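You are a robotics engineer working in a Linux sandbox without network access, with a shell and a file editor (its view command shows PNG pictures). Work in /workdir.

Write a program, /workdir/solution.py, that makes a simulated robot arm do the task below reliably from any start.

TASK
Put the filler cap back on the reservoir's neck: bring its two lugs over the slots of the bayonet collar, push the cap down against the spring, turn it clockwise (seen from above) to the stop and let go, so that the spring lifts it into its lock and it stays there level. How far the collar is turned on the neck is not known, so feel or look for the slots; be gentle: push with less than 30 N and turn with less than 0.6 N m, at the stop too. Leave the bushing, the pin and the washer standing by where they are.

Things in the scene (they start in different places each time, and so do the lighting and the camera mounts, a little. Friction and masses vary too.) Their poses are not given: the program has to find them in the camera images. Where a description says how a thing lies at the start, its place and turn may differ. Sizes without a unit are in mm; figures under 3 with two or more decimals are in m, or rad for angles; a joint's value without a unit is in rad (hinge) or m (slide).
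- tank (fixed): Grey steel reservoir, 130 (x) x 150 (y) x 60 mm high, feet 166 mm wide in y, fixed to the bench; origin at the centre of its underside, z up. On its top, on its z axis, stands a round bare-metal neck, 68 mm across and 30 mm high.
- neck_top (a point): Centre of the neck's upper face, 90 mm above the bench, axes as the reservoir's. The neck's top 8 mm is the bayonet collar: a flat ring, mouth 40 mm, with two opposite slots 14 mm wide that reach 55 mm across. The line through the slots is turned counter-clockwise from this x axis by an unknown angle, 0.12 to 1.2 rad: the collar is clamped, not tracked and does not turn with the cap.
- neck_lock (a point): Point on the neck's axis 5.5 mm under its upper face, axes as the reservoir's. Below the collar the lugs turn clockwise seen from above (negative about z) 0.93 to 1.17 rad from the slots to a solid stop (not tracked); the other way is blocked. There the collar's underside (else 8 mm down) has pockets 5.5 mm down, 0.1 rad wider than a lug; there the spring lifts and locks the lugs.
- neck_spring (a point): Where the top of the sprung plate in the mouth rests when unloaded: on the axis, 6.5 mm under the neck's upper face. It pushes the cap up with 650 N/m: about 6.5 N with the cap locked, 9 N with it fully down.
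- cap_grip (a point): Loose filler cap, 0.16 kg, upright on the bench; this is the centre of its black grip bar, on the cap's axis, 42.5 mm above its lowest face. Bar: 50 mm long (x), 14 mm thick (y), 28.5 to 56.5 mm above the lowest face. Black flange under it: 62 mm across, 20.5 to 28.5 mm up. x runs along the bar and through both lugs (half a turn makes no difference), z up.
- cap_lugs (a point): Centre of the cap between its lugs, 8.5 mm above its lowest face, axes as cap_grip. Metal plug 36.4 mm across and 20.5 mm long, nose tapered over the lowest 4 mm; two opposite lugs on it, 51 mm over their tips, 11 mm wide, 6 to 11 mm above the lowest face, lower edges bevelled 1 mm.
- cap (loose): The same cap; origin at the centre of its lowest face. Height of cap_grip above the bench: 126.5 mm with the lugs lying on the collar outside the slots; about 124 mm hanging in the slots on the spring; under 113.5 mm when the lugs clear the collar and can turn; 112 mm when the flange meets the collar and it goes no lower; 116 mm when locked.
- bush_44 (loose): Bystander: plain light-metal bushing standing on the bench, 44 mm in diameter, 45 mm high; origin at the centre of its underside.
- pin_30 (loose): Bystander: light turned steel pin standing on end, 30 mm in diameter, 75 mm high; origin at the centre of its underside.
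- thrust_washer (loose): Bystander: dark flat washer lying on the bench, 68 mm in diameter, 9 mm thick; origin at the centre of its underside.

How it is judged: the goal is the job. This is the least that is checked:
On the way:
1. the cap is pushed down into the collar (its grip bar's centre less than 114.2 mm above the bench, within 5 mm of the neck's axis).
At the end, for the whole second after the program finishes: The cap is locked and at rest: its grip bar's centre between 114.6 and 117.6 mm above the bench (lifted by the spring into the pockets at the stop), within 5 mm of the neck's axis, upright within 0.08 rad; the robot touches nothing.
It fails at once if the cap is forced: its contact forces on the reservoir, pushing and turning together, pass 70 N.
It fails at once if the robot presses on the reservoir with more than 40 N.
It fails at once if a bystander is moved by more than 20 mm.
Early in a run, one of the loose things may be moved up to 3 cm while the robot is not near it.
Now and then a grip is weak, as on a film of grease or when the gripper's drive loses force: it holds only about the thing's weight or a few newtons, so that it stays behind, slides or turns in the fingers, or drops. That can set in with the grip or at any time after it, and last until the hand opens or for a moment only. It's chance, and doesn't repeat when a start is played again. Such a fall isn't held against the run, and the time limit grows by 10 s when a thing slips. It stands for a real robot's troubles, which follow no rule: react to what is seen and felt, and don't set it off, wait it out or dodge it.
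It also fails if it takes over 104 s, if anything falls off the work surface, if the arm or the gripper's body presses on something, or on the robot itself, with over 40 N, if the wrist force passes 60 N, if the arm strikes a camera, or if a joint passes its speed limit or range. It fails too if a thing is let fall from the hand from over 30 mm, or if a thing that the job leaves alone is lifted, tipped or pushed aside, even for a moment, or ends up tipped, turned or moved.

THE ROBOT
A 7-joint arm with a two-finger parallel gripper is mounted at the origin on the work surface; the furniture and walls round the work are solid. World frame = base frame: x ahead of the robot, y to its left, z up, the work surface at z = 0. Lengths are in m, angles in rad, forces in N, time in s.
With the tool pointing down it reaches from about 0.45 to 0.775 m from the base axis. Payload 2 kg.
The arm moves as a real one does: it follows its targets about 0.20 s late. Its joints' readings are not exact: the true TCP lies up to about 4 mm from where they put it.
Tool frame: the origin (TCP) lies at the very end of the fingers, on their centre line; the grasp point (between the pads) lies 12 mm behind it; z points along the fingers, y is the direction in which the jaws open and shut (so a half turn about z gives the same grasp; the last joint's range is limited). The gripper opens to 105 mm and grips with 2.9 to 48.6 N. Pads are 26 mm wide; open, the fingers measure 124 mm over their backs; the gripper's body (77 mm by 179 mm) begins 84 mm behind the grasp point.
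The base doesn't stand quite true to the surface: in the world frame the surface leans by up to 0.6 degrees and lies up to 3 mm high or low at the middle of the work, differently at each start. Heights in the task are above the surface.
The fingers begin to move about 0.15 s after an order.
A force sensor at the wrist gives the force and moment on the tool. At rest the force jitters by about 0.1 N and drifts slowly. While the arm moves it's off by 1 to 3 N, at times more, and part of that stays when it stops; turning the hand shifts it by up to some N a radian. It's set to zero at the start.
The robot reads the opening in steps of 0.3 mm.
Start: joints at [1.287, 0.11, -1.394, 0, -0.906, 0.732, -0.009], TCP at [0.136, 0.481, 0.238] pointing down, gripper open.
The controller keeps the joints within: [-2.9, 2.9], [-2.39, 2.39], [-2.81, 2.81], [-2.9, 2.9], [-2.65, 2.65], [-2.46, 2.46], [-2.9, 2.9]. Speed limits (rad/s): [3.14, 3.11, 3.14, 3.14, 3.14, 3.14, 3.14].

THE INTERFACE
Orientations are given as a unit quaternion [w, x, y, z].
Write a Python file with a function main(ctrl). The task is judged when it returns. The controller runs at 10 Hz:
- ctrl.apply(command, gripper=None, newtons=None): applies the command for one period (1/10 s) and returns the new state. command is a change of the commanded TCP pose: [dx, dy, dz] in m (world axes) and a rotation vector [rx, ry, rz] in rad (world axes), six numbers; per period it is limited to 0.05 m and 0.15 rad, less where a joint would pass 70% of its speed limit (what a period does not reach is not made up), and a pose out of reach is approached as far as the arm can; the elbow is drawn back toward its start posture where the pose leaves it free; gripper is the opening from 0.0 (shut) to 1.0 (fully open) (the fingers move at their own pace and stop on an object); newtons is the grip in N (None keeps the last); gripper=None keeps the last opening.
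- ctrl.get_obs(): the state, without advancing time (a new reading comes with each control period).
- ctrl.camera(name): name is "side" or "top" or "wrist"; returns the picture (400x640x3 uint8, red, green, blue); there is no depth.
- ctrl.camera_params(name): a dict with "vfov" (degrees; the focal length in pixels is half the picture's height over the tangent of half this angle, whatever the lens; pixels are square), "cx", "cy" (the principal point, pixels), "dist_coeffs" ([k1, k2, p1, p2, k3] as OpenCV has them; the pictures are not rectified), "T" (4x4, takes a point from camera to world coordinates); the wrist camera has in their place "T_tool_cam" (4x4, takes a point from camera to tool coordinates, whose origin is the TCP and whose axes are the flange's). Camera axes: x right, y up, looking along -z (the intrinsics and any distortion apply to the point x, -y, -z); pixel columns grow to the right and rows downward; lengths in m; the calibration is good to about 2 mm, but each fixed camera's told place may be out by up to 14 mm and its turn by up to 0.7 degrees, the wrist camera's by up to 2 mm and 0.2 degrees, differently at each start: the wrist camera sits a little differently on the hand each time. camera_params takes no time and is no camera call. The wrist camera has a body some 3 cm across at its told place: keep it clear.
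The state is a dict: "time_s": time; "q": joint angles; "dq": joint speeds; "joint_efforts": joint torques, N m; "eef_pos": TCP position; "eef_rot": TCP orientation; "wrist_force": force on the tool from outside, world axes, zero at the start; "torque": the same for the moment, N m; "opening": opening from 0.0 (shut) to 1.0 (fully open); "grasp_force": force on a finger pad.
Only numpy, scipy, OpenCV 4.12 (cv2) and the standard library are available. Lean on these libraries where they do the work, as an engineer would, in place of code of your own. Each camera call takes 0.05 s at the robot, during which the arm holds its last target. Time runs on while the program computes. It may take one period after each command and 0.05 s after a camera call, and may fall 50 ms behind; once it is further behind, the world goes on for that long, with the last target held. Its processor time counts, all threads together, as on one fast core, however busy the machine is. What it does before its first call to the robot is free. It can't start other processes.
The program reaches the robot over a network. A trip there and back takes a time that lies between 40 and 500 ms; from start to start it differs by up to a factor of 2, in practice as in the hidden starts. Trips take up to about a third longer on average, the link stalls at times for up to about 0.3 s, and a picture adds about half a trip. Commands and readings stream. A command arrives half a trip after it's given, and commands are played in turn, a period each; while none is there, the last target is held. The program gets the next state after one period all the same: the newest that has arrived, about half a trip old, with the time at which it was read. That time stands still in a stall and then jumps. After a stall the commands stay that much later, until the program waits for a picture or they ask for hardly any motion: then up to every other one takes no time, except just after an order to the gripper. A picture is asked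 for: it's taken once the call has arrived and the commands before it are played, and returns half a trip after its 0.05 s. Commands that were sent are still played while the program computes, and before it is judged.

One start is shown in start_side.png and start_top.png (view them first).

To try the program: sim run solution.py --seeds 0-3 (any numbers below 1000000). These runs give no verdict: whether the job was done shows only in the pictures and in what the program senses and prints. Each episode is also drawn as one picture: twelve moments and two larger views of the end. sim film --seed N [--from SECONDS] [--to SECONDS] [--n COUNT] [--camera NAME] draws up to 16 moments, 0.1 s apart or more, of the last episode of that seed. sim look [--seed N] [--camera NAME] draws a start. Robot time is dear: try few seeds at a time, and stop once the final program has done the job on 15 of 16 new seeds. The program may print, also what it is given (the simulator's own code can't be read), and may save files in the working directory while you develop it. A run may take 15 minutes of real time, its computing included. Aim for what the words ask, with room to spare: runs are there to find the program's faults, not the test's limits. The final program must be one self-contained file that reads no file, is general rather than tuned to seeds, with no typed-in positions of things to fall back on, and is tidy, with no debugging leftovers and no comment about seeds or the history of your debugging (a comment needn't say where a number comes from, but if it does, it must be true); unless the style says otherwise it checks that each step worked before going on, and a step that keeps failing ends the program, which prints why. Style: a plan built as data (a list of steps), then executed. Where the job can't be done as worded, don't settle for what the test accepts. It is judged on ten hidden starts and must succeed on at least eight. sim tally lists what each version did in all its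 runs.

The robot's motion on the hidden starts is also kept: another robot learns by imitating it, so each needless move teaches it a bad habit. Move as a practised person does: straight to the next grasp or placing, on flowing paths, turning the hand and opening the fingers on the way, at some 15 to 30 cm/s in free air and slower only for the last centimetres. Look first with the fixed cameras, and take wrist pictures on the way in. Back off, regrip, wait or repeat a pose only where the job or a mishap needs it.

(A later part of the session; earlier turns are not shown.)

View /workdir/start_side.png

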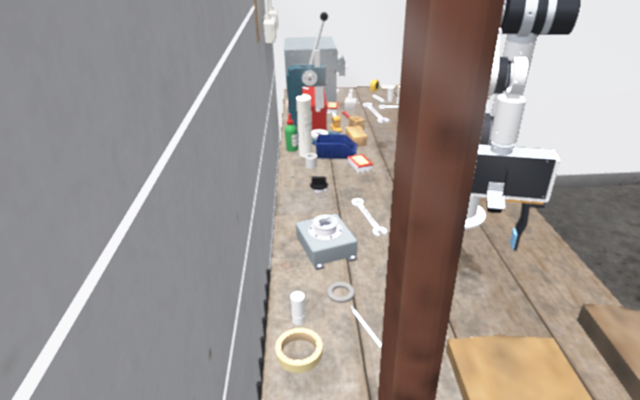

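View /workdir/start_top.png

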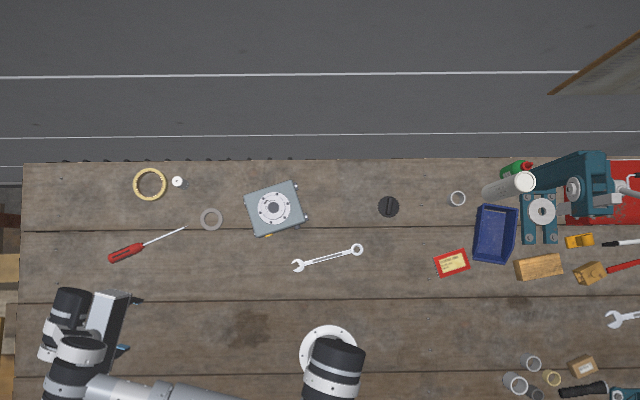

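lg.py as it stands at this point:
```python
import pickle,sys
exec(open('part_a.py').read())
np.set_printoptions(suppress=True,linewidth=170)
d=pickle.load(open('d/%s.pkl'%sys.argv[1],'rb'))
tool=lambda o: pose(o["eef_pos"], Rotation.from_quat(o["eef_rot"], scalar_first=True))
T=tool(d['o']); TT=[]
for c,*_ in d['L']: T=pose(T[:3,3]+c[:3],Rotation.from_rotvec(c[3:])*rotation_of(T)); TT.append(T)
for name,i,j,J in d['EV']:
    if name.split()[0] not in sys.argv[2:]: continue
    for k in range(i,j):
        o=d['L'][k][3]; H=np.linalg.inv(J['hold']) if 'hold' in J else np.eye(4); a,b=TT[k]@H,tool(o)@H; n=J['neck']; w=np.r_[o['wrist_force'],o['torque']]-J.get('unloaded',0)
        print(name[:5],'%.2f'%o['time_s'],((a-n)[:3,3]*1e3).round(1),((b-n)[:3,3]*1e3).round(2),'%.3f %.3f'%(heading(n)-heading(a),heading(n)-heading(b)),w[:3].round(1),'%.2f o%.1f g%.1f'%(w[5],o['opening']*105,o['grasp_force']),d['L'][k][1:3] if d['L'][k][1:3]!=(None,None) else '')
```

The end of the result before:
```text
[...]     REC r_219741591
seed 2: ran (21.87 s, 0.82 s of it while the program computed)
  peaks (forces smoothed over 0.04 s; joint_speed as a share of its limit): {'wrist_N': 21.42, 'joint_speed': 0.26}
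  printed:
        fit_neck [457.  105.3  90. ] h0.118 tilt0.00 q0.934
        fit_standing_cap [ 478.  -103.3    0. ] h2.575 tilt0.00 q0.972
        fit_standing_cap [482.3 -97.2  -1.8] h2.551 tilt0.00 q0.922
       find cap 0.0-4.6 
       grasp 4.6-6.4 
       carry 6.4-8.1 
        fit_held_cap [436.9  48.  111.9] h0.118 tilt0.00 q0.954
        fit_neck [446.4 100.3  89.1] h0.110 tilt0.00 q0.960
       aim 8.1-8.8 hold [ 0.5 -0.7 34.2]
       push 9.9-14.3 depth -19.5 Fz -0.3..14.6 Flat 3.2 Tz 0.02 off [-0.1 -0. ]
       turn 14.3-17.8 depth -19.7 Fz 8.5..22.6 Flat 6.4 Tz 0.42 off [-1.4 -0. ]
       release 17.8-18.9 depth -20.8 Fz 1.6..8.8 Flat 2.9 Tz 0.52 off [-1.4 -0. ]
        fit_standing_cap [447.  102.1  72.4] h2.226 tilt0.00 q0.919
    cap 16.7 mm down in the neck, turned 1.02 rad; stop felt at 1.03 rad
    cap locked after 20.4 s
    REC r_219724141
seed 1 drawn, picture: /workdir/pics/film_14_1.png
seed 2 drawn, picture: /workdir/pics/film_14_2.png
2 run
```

```bash
cd /workdir; python lg.py r_219724141 grasp lower push turn release; python lg.py r_219741591 grasp carry | head -40;  python lg.py r_219741591 turn release | tail -32
```

View /workdir/pics/film_14_2.png

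```text
grasp 4.93 [   9.9 -200.7   -3. ] [   8.56 -199.93    0.64] 0.684 0.684 [0.7 0.6 2. ] -0.00 o40.1 g0.0 
grasp 5.04 [  13.6 -201.1  -10.6] [   8.61 -199.98    0.58] 0.685 0.684 [0.2 0.7 1.9] 0.00 o40.1 g0.0 
grasp 5.13 [  18.5 -201.7  -23.3] [   9.3  -200.13   -0.27] 0.690 0.684 [0.2 0.3 1.9] 0.01 o40.1 g0.0 
grasp 5.23 [  22.8 -202.2  -40.4] [  11.46 -200.58   -3.72] 0.698 0.684 [0.5 0.8 1.7] 0.01 o40.1 g0.0 
grasp 5.33 [  24.6 -202.4  -55.9] [  14.98 -201.34  -11.4 ] 0.705 0.687 [0.4 0.8 1.5] 0.01 o40.1 g0.0 
grasp 5.43 [  25.1 -202.5  -68. ] [  18.84 -202.16  -23.84] 0.708 0.693 [0.1 1.3 2.4] 0.00 o40.1 g0.0 
grasp 5.54 [  25.3 -202.5  -76.7] [  21.8  -202.79  -40.25] 0.709 0.700 [-0.9  0.6  2.5] 0.01 o40.1 g0.0 
grasp 5.64 [  25.3 -202.5  -82. ] [  23.06 -203.28  -54.43] 0.709 0.706 [0.5 1.4 1.3] 0.01 o40.1 g0.0 
grasp 5.73 [  25.3 -202.5  -85.7] [  23.75 -203.7   -64.73] 0.709 0.709 [ 1.2 -0.2  1.9] 0.00 o40.1 g0.0 
grasp 5.83 [  25.3 -202.5  -89.4] [  24.36 -203.83  -73.14] 0.709 0.710 [0.7 1.  1.8] 0.00 o40.1 g0.0 
grasp 5.94 [  25.3 -202.5  -91.8] [  24.84 -203.75  -79.5 ] 0.709 0.711 [0.  0.  1.6] 0.00 o40.1 g0.0 
grasp 6.03 [  25.3 -202.5  -91.8] [  25.3  -203.24  -83.54] 0.709 0.710 [-0.2  1.1  2.6] 0.01 o40.1 g0.0 (0.0, 25)
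grasp 6.13 [  25.3 -202.5  -91.8] [  25.41 -202.82  -87.23] 0.709 0.709 [0.4 0.5 1.7] 0.01 o40.1 g0.0 
grasp 6.23 [  25.3 -202.5  -91.8] [  25.31 -202.56  -89.59] 0.709 0.709 [0.4 0.4 1.8] 0.01 o38.8 g0.0 
grasp 6.33 [  25.3 -202.5  -91.8] [  25.41 -202.47  -90.51] 0.709 0.708 [0.6 0.5 1.7] 0.01 o25.4 g0.0 
grasp 6.43 [  25.3 -202.5  -91.8] [  25.48 -202.47  -90.77] 0.709 0.708 [0.8 0.2 2.3] 0.00 o13.7 g25.0 
lower 9.14 [ -9.  -48.7  22.2] [ -9.59 -51.97  22.83] -0.008 -0.008 [ 0.9  0.3 -0.2] 0.01 o13.7 g25.0 
lower 9.24 [ -7.2 -40.9  22. ] [ -9.6  -51.92  22.84] -0.008 -0.008 [ 0.8  0.4 -0.3] 0.00 o13.7 g25.0 
lower 9.35 [ -4.6 -28.7  20.9] [ -9.73 -50.77  22.84] -0.006 -0.008 [1.2 0.3 0.3] 0.00 o13.7 g25.0 
lower 9.44 [ -2.4 -16.5  18.3] [-10.1  -47.49  22.81] -0.004 -0.007 [1.5 0.1 0.6] 0.00 o13.7 g25.0 
lower 9.55 [-1.1 -7.9 14.6] [ -9.97 -39.89  21.75] -0.002 -0.006 [ 1.2  0.  -0.7] 0.00 o13.7 g25.0 
lower 9.64 [-0.4 -3.1 10.6] [ -6.66 -30.36  20.75] -0.000 -0.006 [ 1.7 -1.3 -0.1] 0.01 o13.7 g25.0 
lower 9.74 [-0.1 -1.1  7.4] [ -3.43 -19.58  18.56] 0.000 -0.005 [ 1.7  0.2 -0.6] 0.01 o13.7 g25.0 
lower 9.84 [-0.  -0.1  4. ] [ -2.56 -10.65  15.19] 0.000 -0.004 [ 0.9  0.6 -0.2] 0.01 o13.7 g25.0 
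lower 9.94 [0. 0. 2.] [-2.62 -5.37 11.8 ] 0.000 -0.003 [ 0.  -0.2 -0.6] 0.01 o13.7 g25.0 
push 10.04 [0. 0. 2.] [-0.28 -2.08  9.45] 0.000 -0.001 [-0.1  0.6  0.7] 0.00 o13.7 g25.0 
push 10.15 [0. 0. 2.] [ 2.06 -0.17  7.77] 0.000 -0.000 [-0.   0.  -0.3] 0.00 o13.7 g25.0 
push 10.24 [0. 0. 2.] [2.48 0.38 6.21] 0.000 0.000 [-0.1 -0.6  0.4] -0.00 o13.7 g25.0 
push 10.35 [0. 0. 2.] [1.23 0.33 4.33] -0.000 0.000 [-0.1 -0.1 -0.2] 0.00 o13.7 g25.0 
push 10.45 [0. 0. 1.] [0.77 0.36 3.52] -0.000 0.000 [-0.1 -0.  -0. ] 0.00 o13.7 g25.0 
push 10.54 [0.  0.  0.2] [0.58 0.39 3.18] -0.000 0.000 [-0.  -0.  -0.1] 0.00 o13.7 g25.0 
push 10.65 [ 0.   0.  -0.1] [0.49 0.44 2.66] -0.000 0.000 [ 0.3  0.  -0.1] 0.01 o13.7 g25.0 
push 10.75 [ 0.   0.  -0.6] [0.32 0.42 1.85] -0.000 0.000 [ 0.3  0.2 -0.2] -0.00 o13.7 g25.0 
push 10.84 [ 0.   0.  -1.5] [0.18 0.41 1.16] -0.000 0.000 [-0.1 -0.3 -0. ] 0.00 o13.7 g25.0 
push 10.94 [ 0.   0.  -2.1] [0.15 0.42 0.59] -0.000 0.000 [-0.  -0.2  0.2] 0.00 o13.7 g25.0 
push 11.05 [ 0.   0.  -2.7] [ 0.19  0.44 -0.04] -0.000 0.000 [ 0.1 -0.   0.3] -0.00 o13.7 g25.0 
push 11.15 [ 0.   0.  -3.3] [ 0.16  0.43 -0.74] -0.000 0.000 [-0.   0.  -0.1] 0.00 o13.7 g25.0 
push 11.24 [ 0.  0. -4.] [ 0.13  0.43 -1.37] -0.000 0.000 [-0.1 -0.2  0.3] -0.00 o13.7 g25.0 
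push 11.34 [ 0.   0.  -4.7] [ 0.15  0.42 -1.98] -0.000 0.000 [-0.2 -0.  -0. ] -0.00 o13.7 g25.0 
push 11.45 [ 0.   0.  -5.3] [ 0.14  0.43 -2.68] -0.000 0.000 [ 0.  -0.1  0.2] 0.01 o13.7 g25.0 
push 11.55 [ 0.  0. -6.] [ 0.13  0.43 -3.35] -0.000 0.000 [ 0.1 -0.   0.3] 0.00 o13.7 g25.0 
push 11.65 [ 0.   0.  -6.6] [ 0.14  0.42 -3.98] -0.000 0.000 [-0.1 -0.2  0.1] 0.00 o13.7 g25.0 
push 11.75 [ 0.   0.  -7.3] [ 0.14  0.44 -4.63] -0.000 0.000 [0.3 0.1 0.2] -0.00 o13.7 g25.0 
push 11.84 [ 0.   0.  -7.9] [ 0.13  0.43 -5.25] -0.000 0.000 [ 0.2 -0.2  0.2] 0.00 o13.7 g25.0 
push 11.94 [ 0.   0.  -8.5] [ 0.14  0.44 -5.9 ] -0.000 0.000 [ 0.2 -0.2  0.4] 0.01 o13.7 g25.0 
push 12.05 [ 0.   0.  -9.2] [ 0.14  0.43 -6.58] -0.000 0.000 [ 0.2 -0.2  0.7] -0.00 o13.7 g25.0 
push 12.14 [ 0.   0.  -9.9] [ 0.13  0.43 -7.12] -0.000 0.000 [-0.   0.1  0.6] -0.00 o13.7 g25.0 
push 12.24 [  0.    0.  -10.4] [ 0.14  0.43 -7.73] -0.000 0.000 [ 0.1 -0.3  1. ] -0.00 o13.7 g25.0 
push 12.34 [  0.   0. -11.] [ 0.14  0.43 -8.36] -0.000 0.000 [-0.2 -0.1  1.7] 0.01 o13.7 g25.0 
push 12.44 [  0.    0.  -11.7] [ 0.15  0.43 -8.98] -0.000 0.000 [-0.1 -0.2  2.1] -0.00 o13.7 g25.0 
push 12.54 [  0.    0.  -12.3] [ 0.14  0.44 -9.58] -0.000 0.000 [-0.5 -0.2  2.4] 0.00 o13.7 g25.0 
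push 12.64 [  0.    0.  -12.9] [  0.17   0.43 -10.18] -0.000 0.000 [-0.8 -0.3  3.2] 0.01 o13.7 g25.0 
push 12.74 [  0.    0.  -13.5] [  0.16   0.44 -10.79] -0.000 0.000 [-0.5 -0.   3.4] 0.01 o13.7 g25.0 
push 12.84 [  0.    0.  -14.1] [  0.17   0.44 -11.41] -0.000 0.000 [-0.5  0.3  3.8] 0.01 o13.7 g25.0 
push 12.95 [  0.    0.  -14.7] [  0.16   0.44 -12.07] -0.000 0.000 [-0.7 -0.4  4.2] 0.01 o13.7 g25.0 
push 13.04 [  0.    0.  -15.4] [  0.16   0.43 -12.62] -0.000 0.000 [-0.9  0.   4.5] 0.01 o13.7 g25.0 
push 13.14 [  0.    0.  -15.9] [  0.16   0.44 -13.24] -0.000 0.000 [-0.8 -0.   5. ] 0.01 o13.7 g25.0 
push 13.24 [  0.    0.  -16.5] [  0.17   0.45 -13.85] -0.000 0.000 [-1.2  0.   5. ] 0.01 o13.7 g25.0 
push 13.34 [  0.    0.  -17.1] [  0.18   0.45 -14.46] -0.000 0.000 [-1.1 -0.1  5.5] 0.01 o13.7 g25.0 
push 13.45 [  0.    0.  -17.8] [  0.17   0.44 -15.12] -0.000 0.000 [-1.5 -0.2  6. ] 0.02 o13.7 g25.0 
push 13.54 [ -0.   -0.  -18.4] [  0.17   0.44 -15.67] -0.000 0.000 [-1.6  0.1  6.4] 0.02 o13.7 g25.0 
push 13.64 [ -0.   0. -19.] [  0.17   0.45 -16.29] -0.000 0.000 [-1.2 -0.1  6.8] 0.01 o13.7 g25.0 
push 13.74 [ -0.    0.  -19.6] [  0.18   0.45 -16.9 ] -0.000 0.000 [-1.5 -0.2  6.8] 0.01 o13.7 g25.0 
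push 13.84 [ -0.   -0.  -20.2] [  0.19   0.45 -17.5 ] -0.000 0.000 [-1.4 -0.1  7.4] 0.00 o13.7 g25.0 
push 13.94 [ -0.   -0.  -20.8] [  0.19   0.46 -18.05] -0.000 0.000 [-1.3  0.2  7.8] 0.01 o13.7 g25.0 
push 14.04 [ -0.   -0.  -21.4] [  0.19   0.47 -18.6 ] -0.000 0.000 [-1.7  0.1  8.1] 0.01 o13.7 g25.0 
push 14.14 [ -0.    0.  -21.9] [  0.18   0.46 -19.17] -0.000 0.000 [-1.5  0.3  8.8] 0.02 o13.7 g25.0 
push 14.24 [ -0.    0.  -22.5] [  0.19   0.43 -19.51] -0.000 0.000 [-2.6 -0.7 13.6] 0.01 o13.7 g25.0 
push 14.34 [ -0.1  -0.  -22.8] [  0.21   0.43 -19.54] -0.000 0.000 [-3.  -1.1 14.6] 0.02 o13.7 g25.0 
turn 14.44 [ -0.1  -0.  -21.3] [  0.2    0.4  -19.59] -0.000 0.000 [-3.8 -2.2 18.4] 0.02 o13.7 g25.0 (None, 15)
turn 14.55 [ -0.2  -0.1 -21.1] [  0.17   0.33 -19.77] 0.020 0.000 [-4.4 -4.6 22. ] 0.00 o14.0 g15.0 
turn 14.64 [ -0.3  -0.3 -20.9] [  0.19   0.33 -19.76] 0.060 0.000 [-4.4 -4.3 22.6] 0.01 o14.0 g15.0 
turn 14.74 [ -0.5  -0.4 -20.5] [  0.14   0.34 -19.8 ] 0.120 0.006 [-4.6 -3.9 20.8] 0.16 o14.0 g15.0 
turn 14.84 [ -0.6  -0.6 -20.3] [  0.17   0.47 -19.81] 0.199 0.027 [-4.9 -0.3 18.1] 0.18 o14.0 g15.0 
turn 14.95 [ -0.7  -0.6 -20.1] [  0.24   0.58 -19.83] 0.254 0.068 [-4.4  1.7 16.6] 0.18 o14.0 g15.0 
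turn 15.05 [ -0.8  -0.5 -19.9] [  0.32   0.62 -19.84] 0.303 0.124 [-2.9  2.5 15.7] 0.17 o14.0 g15.0 
turn 15.15 [ -0.9  -0.5 -19.8] [  0.38   0.66 -19.82] 0.356 0.184 [-2.4  3.  15.6] 0.17 o14.0 g15.0 
turn 15.24 [ -0.9  -0.4 -19.7] [  0.43   0.68 -19.82] 0.411 0.236 [-3.3  2.8 15.2] 0.17 o14.0 g15.0 
turn 15.34 [ -1.   -0.3 -19.6] [  0.47   0.69 -19.83] 0.465 0.290 [-2.5  2.8 15.7] 0.17 o14.0 g15.0 
turn 15.44 [ -1.   -0.2 -19.4] [  0.52   0.7  -19.82] 0.519 0.344 [-2.2  2.4 15.4] 0.16 o14.0 g15.0 
turn 15.54 [ -1.   -0.2 -19.3] [  0.56   0.72 -19.83] 0.573 0.398 [-2.8  2.2 14.6] 0.16 o14.0 g15.0 
turn 15.64 [ -1.1  -0.1 -19.2] [  0.61   0.74 -19.83] 0.627 0.452 [-2.3  2.1 15.4] 0.16 o14.0 g15.0 
turn 15.75 [ -1.1  -0.1 -19.1] [  0.66   0.76 -19.83] 0.681 0.511 [-2.5  2.8 15.4] 0.16 o14.0 g15.0 
turn 15.84 [ -1.2  -0.1 -19. ] [  0.65   0.87 -19.82] 0.737 0.560 [-2.5  0.3 16.3] 0.16 o14.0 g15.0 
turn 15.95 [ -1.2  -0.1 -18.8] [  0.64   1.08 -19.83] 0.790 0.619 [-1.6  0.5 16.1] 0.16 o14.0 g15.0 
turn 16.04 [ -1.2  -0.1 -18.7] [  0.66   1.2  -19.83] 0.834 0.669 [-2.6  0.5 15.9] 0.16 o14.0 g15.0 
turn 16.14 [ -1.2  -0.1 -18.5] [  0.69   1.31 -19.83] 0.861 0.723 [-3.6  1.4 15.5] 0.16 o14.0 g15.0 
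turn 16.24 [ -1.3  -0.1 -18.4] [  0.74   1.37 -19.83] 0.881 0.774 [-2.2  1.  15.5] 0.15 o14.0 g15.0 
turn 16.34 [ -1.3  -0.  -18.3] [  0.76   1.4  -19.83] 0.890 0.815 [-2.1  1.2 16. ] 0.16 o14.0 g15.0 
turn 16.44 [ -1.4  -0.  -18.2] [  0.79   1.43 -19.82] 0.890 0.846 [-2.5  1.6 14.5] 0.15 o14.0 g15.0 
turn 16.54 [ -1.4   0.  -18.1] [  0.79   1.44 -19.79] 0.906 0.868 [-1.   0.9 12.1] 0.10 o14.0 g15.0 
turn 16.64 [ -1.4   0.  -18. ] [  0.76   1.44 -19.77] 0.926 0.881 [-0.5  1.5 10.5] 0.07 o14.0 g15.0 
turn 16.74 [ -1.4  -0.  -18. ] [  0.73   1.43 -19.75] 0.941 0.892 [-0.6  1.2 10.3] 0.06 o14.0 g15.0 
turn 16.84 [ -1.4  -0.  -18. ] [  0.72   1.42 -19.74] 0.952 0.906 [-0.7  1.1  9.6] 0.07 o14.0 g15.0 
turn 16.94 [ -1.4  -0.  -18. ] [  0.71   1.4  -19.73] 0.966 0.921 [-0.7  1.  10.2] 0.06 o14.0 g15.0 
turn 17.04 [ -1.4  -0.  -18.1] [  0.7    1.39 -19.74] 0.981 0.936 [-0.7  1.   9.9] 0.07 o14.0 g15.0 
turn 17.14 [ -1.4  -0.  -18.1] [  0.69   1.39 -19.74] 0.996 0.949 [-1.   1.2  9.9] 0.07 o14.0 g15.0 
turn 17.25 [ -1.4  -0.  -18.1] [  0.69   1.38 -19.74] 1.009 0.965 [-1.   1.3 10.1] 0.07 o14.0 g15.0 
turn 17.34 [ -1.4  -0.  -18.1] [  0.7    1.38 -19.74] 1.025 0.978 [-1.3  1.6 10.5] 0.08 o14.0 g15.0 
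turn 17.44 [ -1.4  -0.  -18.1] [  0.68   1.37 -19.75] 1.038 0.992 [-1.5  1.  10. ] 0.08 o14.0 g15.0 
turn 17.55 [ -1.4  -0.  -18.1] [  0.69   1.37 -19.75] 1.052 1.007 [-1.3  1.2 10.8] 0.08 o14.0 g15.0 
turn 17.64 [ -1.4  -0.  -18.1] [  0.69   1.37 -19.75] 1.067 1.020 [-1.7  0.9 10.9] 0.11 o14.0 g15.0 
turn 17.75 [ -1.4  -0.  -18.1] [  0.8    1.39 -19.74] 1.080 1.035 [-0.1  1.8  8.5] 0.26 o14.0 g15.0 
turn 17.84 [ -1.4  -0.  -18.1] [  0.82   1.38 -19.75] 1.095 1.047 [0.5 2.3 9. ] 0.42 o14.0 g15.1 
relea 17.94 [ -1.4  -0.  -18.2] [  0.79   1.4  -19.76] 1.087 1.061 [0.  2.3 8.6] 0.44 o14.4 g15.2 
relea 18.04 [ -1.4  -0.  -18.2] [  0.8    1.39 -19.77] 1.078 1.075 [-0.1  1.7  8.6] 0.49 o14.4 g15.4 
relea 18.14 [ -1.4  -0.  -18.2] [  0.81   1.4  -19.76] 1.069 1.081 [-0.   2.7  8.4] 0.52 o14.7 g15.5 
relea 18.25 [ -1.4  -0.  -18.2] [  0.81   1.4  -19.76] 1.059 1.082 [-0.   2.7  8.6] 0.52 o14.7 g15.6 
relea 18.35 [ -1.4  -0.  -18.2] [  0.8    1.39 -19.77] 1.050 1.077 [0.3 2.4 8.4] 0.47 o14.4 g15.4 
relea 18.44 [ -1.4  -0.  -18.2] [  0.8    1.39 -19.76] 1.041 1.070 [0.1 2.8 8.8] 0.40 o14.4 g15.2 
relea 18.55 [ -1.4  -0.  -18.2] [  0.8    1.4  -19.76] 1.034 1.061 [-0.1  2.9  8. ] 0.29 o14.4 g15.0 
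relea 18.64 [ -1.4  -0.  -18.2] [  0.79   1.39 -19.77] 1.034 1.054 [0.2 2.7 8.6] 0.19 o14.0 g14.9 (0.380952380952381, None)
relea 18.74 [ -1.4  -0.  -18.2] [  0.83   1.39 -19.76] 1.034 1.046 [1.  2.3 8.4] 0.14 o14.0 g14.9 
relea 18.84 [ -1.4  -0.  -18.2] [  0.55   1.28 -19.93] 1.034 1.041 [-0.5  0.   1.7] -0.00 o15.4 g0.0 
relea 18.95 [ -1.4  -0.  -18.2] [ -0.59   1.04 -20.78] 1.034 1.038 [-0.2  0.5  1.6] -0.00 o30.1 g0.0 
grasp 5.01 [  -2.6 -338.8   -2.2] [  -5.4  -336.8     0.65] 0.384 0.383 [-0.   0.2  1.3] 0.01 o40.1 g0.0 
grasp 5.11 [   4.6 -342.7   -7.7] [  -5.4  -336.85    0.62] 0.384 0.384 [ 0.2 -0.   1.4] 0.00 o40.1 g0.0 
grasp 5.21 [  15.6 -348.6  -17.4] [  -5.27 -336.95   -0.43] 0.386 0.384 [0.2 0.2 1.5] -0.00 o40.1 g0.0 
grasp 5.31 [  27.4 -354.9  -32. ] [  -4.65 -337.28   -4.37] 0.392 0.384 [-1.   0.4  1.2] 0.00 o40.1 g0.0 
grasp 5.41 [  34.4 -358.6  -48.5] [   1.66 -340.72   -8.95] 0.398 0.384 [-0.9 -0.2  0.3] -0.00 o40.1 g0.0 
grasp 5.51 [  36.9 -359.9  -62.7] [  12.1  -346.43  -16.49] 0.402 0.385 [0.3 0.  2.1] 0.00 o40.1 g0.0 
grasp 5.61 [  37.5 -360.3  -73.2] [  21.94 -351.79  -28.98] 0.403 0.389 [0.3 0.8 1.1] 0.01 o40.1 g0.0 
grasp 5.71 [  37.6 -360.3  -79.8] [  28.97 -355.62  -43.92] 0.403 0.394 [-0.4 -0.3 -0.6] -0.00 o40.1 g0.0 
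grasp 5.81 [  37.6 -360.3  -83.8] [  33.19 -357.93  -57.47] 0.403 0.399 [-0.5 -0.1  0.5] 0.00 o40.1 g0.0 
grasp 5.91 [  37.6 -360.3  -87.8] [  37.58 -360.33  -66.28] 0.403 0.401 [-0.7  0.9  0.4] -0.00 o40.1 g0.0 
grasp 6.01 [  37.6 -360.3  -90.5] [  39.67 -361.47  -72.95] 0.403 0.402 [0.  0.  1.6] 0.00 o40.1 g0.0 
grasp 6.11 [  37.6 -360.3  -90.5] [  38.93 -361.08  -79.2 ] 0.403 0.403 [-0.1  1.   1.2] 0.00 o40.1 g0.0 (0.0, 25)
grasp 6.21 [  37.6 -360.3  -90.5] [  38.37 -360.76  -84.1 ] 0.403 0.403 [-0.1  0.5  1.5] -0.00 o40.1 g0.0 
grasp 6.31 [  37.6 -360.3  -90.5] [  37.97 -360.55  -87.33] 0.403 0.403 [0.1 0.1 0.9] -0.00 o39.8 g0.0 
grasp 6.41 [  37.6 -360.3  -90.5] [  37.86 -360.47  -88.73] 0.403 0.403 [0.  0.2 1.5] -0.01 o28.1 g0.0 
grasp 6.51 [  37.6 -360.3  -90.5] [  38.26 -360.67  -89.16] 0.403 0.403 [ 0.2  0.5 -0.7] 0.01 o13.7 g25.0 
carry 6.61 [  37.6 -360.3  -86.4] [  38.05 -360.59  -89.45] 0.402 0.404 [ 0.7 -0.1  2.6] -0.01 o13.7 g25.0 
carry 6.71 [  37.6 -360.2  -76.7] [  38.07 -360.61  -89.47] 0.392 0.403 [ 0.1 -0.7  2. ] -0.00 o14.0 g11.3 
carry 6.81 [  37.8 -358.8  -62.2] [  38.07 -360.63  -89.47] 0.361 0.403 [ 0.5 -0.4  1.7] -0.00 o14.0 g6.8 
carry 6.91 [  38.6 -353.4  -44.8] [  37.83 -360.49  -89.3 ] 0.302 0.403 [ 0.8 -0.9 -0.2] -0.01 o14.0 g6.7 
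carry 7.01 [  39.9 -342.3  -29.1] [  34.22 -358.51  -83.59] 0.232 0.391 [-0.7 -0.2 -0.7] 0.00 o14.0 g6.7 
carry 7.11 [  41.4 -326.5  -16.7] [  34.77 -358.29  -69.  ] 0.168 0.364 [-0.9  1.9  1.2] -0.00 o13.7 g6.5 
carry 7.21 [  42.5 -307.3   -7.1] [  37.2  -354.99  -52.15] 0.115 0.318 [-0.5 -0.3 -0. ] 0.00 o1.7 g0.0 
grasp 9.47 [  23.8 -366.9   17.6] [  23.17 -367.17   21.6 ] 0.364 0.364 [0.1 0.  2.5] -0.00 o40.1 g0.0 
grasp 9.57 [  25.5 -365.2    9.4] [  23.14 -367.23   21.59] 0.364 0.364 [ 0.1 -0.2  2.6] -0.00 o40.1 g0.0 
grasp 9.67 [  28.  -362.6   -3.8] [  23.04 -367.17   21.21] 0.363 0.364 [ 0.2 -0.1  2.6] 0.00 o40.1 g0.0 
grasp 9.77 [  30.7 -359.6  -21.4] [  23.04 -367.17   19.53] 0.362 0.364 [-0.1  0.   3.7] -0.00 o40.1 g0.0 
grasp 9.87 [  32.7 -357.5  -39.4] [  25.6  -368.32   12.97] 0.361 0.368 [ 0.8 -0.5  3.5] -0.00 o40.1 g0.0 
grasp 9.97 [  33.6 -356.5  -54.8] [  27.09 -365.86    0.36] 0.360 0.368 [-0.8 -0.1  1.7] 0.00 o40.1 g0.0 
grasp 10.07 [  33.9 -356.2  -66.8] [  29.42 -362.25  -15.57] 0.360 0.365 [1.2 0.  2.7] 0.00 o40.1 g0.0 
grasp 10.17 [  34.  -356.1  -75.4] [  31.34 -359.08  -32.55] 0.360 0.363 [-0.3  0.6  3.8] -0.01 o40.1 g0.0 
grasp 10.27 [  34.  -356.1  -80.6] [  32.52 -357.09  -48.08] 0.360 0.361 [ 1.2 -0.9  3.7] 0.00 o40.1 g0.0 
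grasp 10.37 [  34.  -356.1  -84.3] [  33.15 -356.17  -60.8 ] 0.360 0.360 [ 0.3 -0.5  2.9] 0.00 o40.1 g0.0 
grasp 10.47 [  34.  -356.1  -88. ] [  33.54 -355.84  -70.28] 0.360 0.360 [ 0.2 -0.4  2.4] -0.01 o40.1 g0.0 
grasp 10.57 [  34.  -356.1  -90.4] [  33.84 -355.82  -76.8 ] 0.360 0.360 [0.  0.  1.6] 0.00 o40.1 g0.0 
grasp 10.67 [  34.  -356.1  -90.4] [  34.17 -355.91  -81.47] 0.360 0.360 [-0.4 -0.1  2.6] 0.00 o40.1 g0.0 (0.0, 25)
grasp 10.77 [  34.  -356.1  -90.4] [  34.25 -355.91  -85.28] 0.360 0.360 [-0.4  0.1  2.1] -0.00 o40.1 g0.0 
grasp 10.87 [  34.  -356.1  -90.4] [  34.1  -355.79  -87.93] 0.360 0.360 [-0.6  0.1  2.4] 0.00 o39.8 g0.0 
grasp 10.97 [  34.  -356.1  -90.4] [  34.14 -355.8   -89.04] 0.360 0.360 [ 0.  -0.   2.7] -0.01 o28.1 g0.0 
grasp 11.07 [  34.  -356.1  -90.4] [  34.7  -356.07  -89.32] 0.360 0.360 [-0.7  0.6  0.7] 0.01 o13.7 g25.0 
turn 21.97 [  0.9   0.6 -16.7] [  2.17   1.67 -19.22] 0.943 0.891 [-1.   0.4 15.2] 0.18 o14.0 g15.0 
turn 22.07 [  1.    0.6 -16.6] [  2.2    1.69 -19.21] 0.951 0.906 [-0.1  0.4 15.3] 0.18 o14.0 g15.0 
turn 22.17 [  1.    0.6 -16.5] [  2.24   1.69 -19.21] 0.966 0.921 [-0.5  0.7 15.3] 0.18 o14.0 g15.0 
turn 22.27 [  1.    0.6 -16.4] [  2.28   1.69 -19.21] 0.981 0.934 [-0.1  0.4 15.3] 0.18 o14.0 g15.0 
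turn 22.37 [  1.1   0.6 -16.2] [  2.31   1.69 -19.19] 0.994 0.947 [-0.5  0.1 10.2] 0.09 o14.0 g15.0 
turn 22.47 [  1.1   0.6 -16.3] [  2.36   1.69 -19.17] 1.007 0.961 [-0.2 -0.1 10.2] 0.09 o14.0 g15.0 
turn 22.57 [  1.1   0.6 -16.3] [  2.38   1.69 -19.18] 1.021 0.975 [-0.   0.3 10. ] 0.09 o14.0 g15.0 
turn 22.67 [  1.2   0.6 -16.3] [  2.42   1.71 -19.17] 1.035 0.988 [-0.1 -0.2 10.3] 0.10 o14.0 g15.0 
turn 22.77 [  1.2   0.6 -16.3] [  2.46   1.71 -19.17] 1.048 1.001 [-0.3  0.1 10.5] 0.10 o14.0 g15.0 
turn 22.87 [  1.2   0.6 -16.3] [  2.5    1.7  -19.18] 1.061 1.015 [ 0.1  0.1 10.3] 0.10 o14.0 g15.0 
turn 22.97 [  1.3   0.6 -16.3] [  2.53   1.7  -19.17] 1.075 1.029 [ 0.1  0.4 10.5] 0.09 o14.0 g15.0 
turn 23.07 [  1.3   0.6 -16.3] [  2.57   1.7  -19.18] 1.089 1.042 [-0.1  0.5 10.1] 0.09 o14.0 g15.0 
turn 23.17 [  1.3   0.6 -16.3] [  2.61   1.71 -19.17] 1.102 1.056 [ 0.3 -0.1 10.3] 0.10 o14.0 g15.0 
turn 23.26 [  1.4   0.6 -16.3] [  2.64   1.71 -19.17] 1.116 1.068 [ 0.   0.3 10.3] 0.10 o14.0 g15.0 
turn 23.37 [  1.4   0.6 -16.3] [  2.68   1.71 -19.17] 1.128 1.083 [-0.2 -0.2 10.5] 0.09 o14.0 g15.0 
turn 23.47 [  1.4   0.6 -16.3] [  2.71   1.71 -19.17] 1.143 1.096 [ 0.1 -0.1 10.6] 0.10 o14.0 g15.0 
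turn 23.57 [  1.5   0.6 -16.3] [  2.75   1.7  -19.17] 1.156 1.110 [-0.4  0.2 10.4] 0.10 o14.0 g15.0 
turn 23.67 [  1.5   0.6 -16.3] [  2.79   1.72 -19.17] 1.170 1.123 [-0.3 -0.1 10.8] 0.10 o14.0 g15.0 
turn 23.77 [  1.5   0.6 -16.3] [  2.84   1.72 -19.16] 1.183 1.137 [ 0.5  0.2 10.6] 0.13 o14.0 g15.0 
turn 23.87 [  1.6   0.6 -16.3] [  2.92   1.78 -19.15] 1.197 1.150 [ 0.5  2.2 10.4] 0.24 o14.0 g15.0 
turn 23.97 [  1.6   0.6 -16.3] [  3.01   1.87 -19.14] 1.210 1.163 [ 2.   4.7 10.7] 0.32 o14.0 g15.0 
relea 24.07 [  1.6   0.6 -16.6] [  3.15   2.15 -19.13] 1.202 1.176 [1.6 3.8 9.4] 0.33 o14.0 g15.0 
relea 24.17 [  1.6   0.6 -16.7] [  3.28   2.36 -19.11] 1.193 1.188 [1.6 5.1 9.9] 0.36 o14.0 g15.0 
relea 24.27 [  1.6   0.6 -16.8] [  3.37   2.48 -19.1 ] 1.183 1.196 [1.9 5.1 9.7] 0.36 o14.0 g15.1 
relea 24.37 [  1.6   0.6 -16.9] [  3.4    2.51 -19.09] 1.174 1.197 [1.9 5.1 9.5] 0.36 o14.0 g15.1 
relea 24.47 [  1.6   0.6 -17.1] [  3.36   2.52 -19.11] 1.165 1.193 [1.4 5.1 9.7] 0.28 o14.0 g15.0 
relea 24.57 [  1.6   0.6 -17.2] [  3.32   2.52 -19.1 ] 1.156 1.187 [0.8 5.3 9.7] 0.09 o14.0 g15.0 
relea 24.67 [  1.6   0.6 -17.6] [  3.28   2.51 -19.11] 1.150 1.179 [ 0.4  5.3 10.1] -0.02 o14.0 g15.0 
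relea 24.77 [  1.6   0.6 -17.6] [  3.2    2.45 -19.12] 1.150 1.170 [ 0.1  3.6 10.4] -0.07 o14.0 g15.0 (0.380952380952381, None)
relea 24.87 [  1.6   0.6 -17.6] [  3.14   2.44 -19.12] 1.150 1.162 [-0.9  2.7 10.5] -0.07 o14.0 g15.0 
relea 24.97 [  1.6   0.6 -17.6] [  3.12   2.39 -19.16] 1.150 1.156 [0.7 1.4 3.1] -0.01 o14.0 g0.6 
relea 25.07 [  1.6   0.6 -17.6] [  2.81   2.25 -19.4 ] 1.150 1.152 [-0.4  0.1  1.9] 0.01 o26.1 g0.0
```

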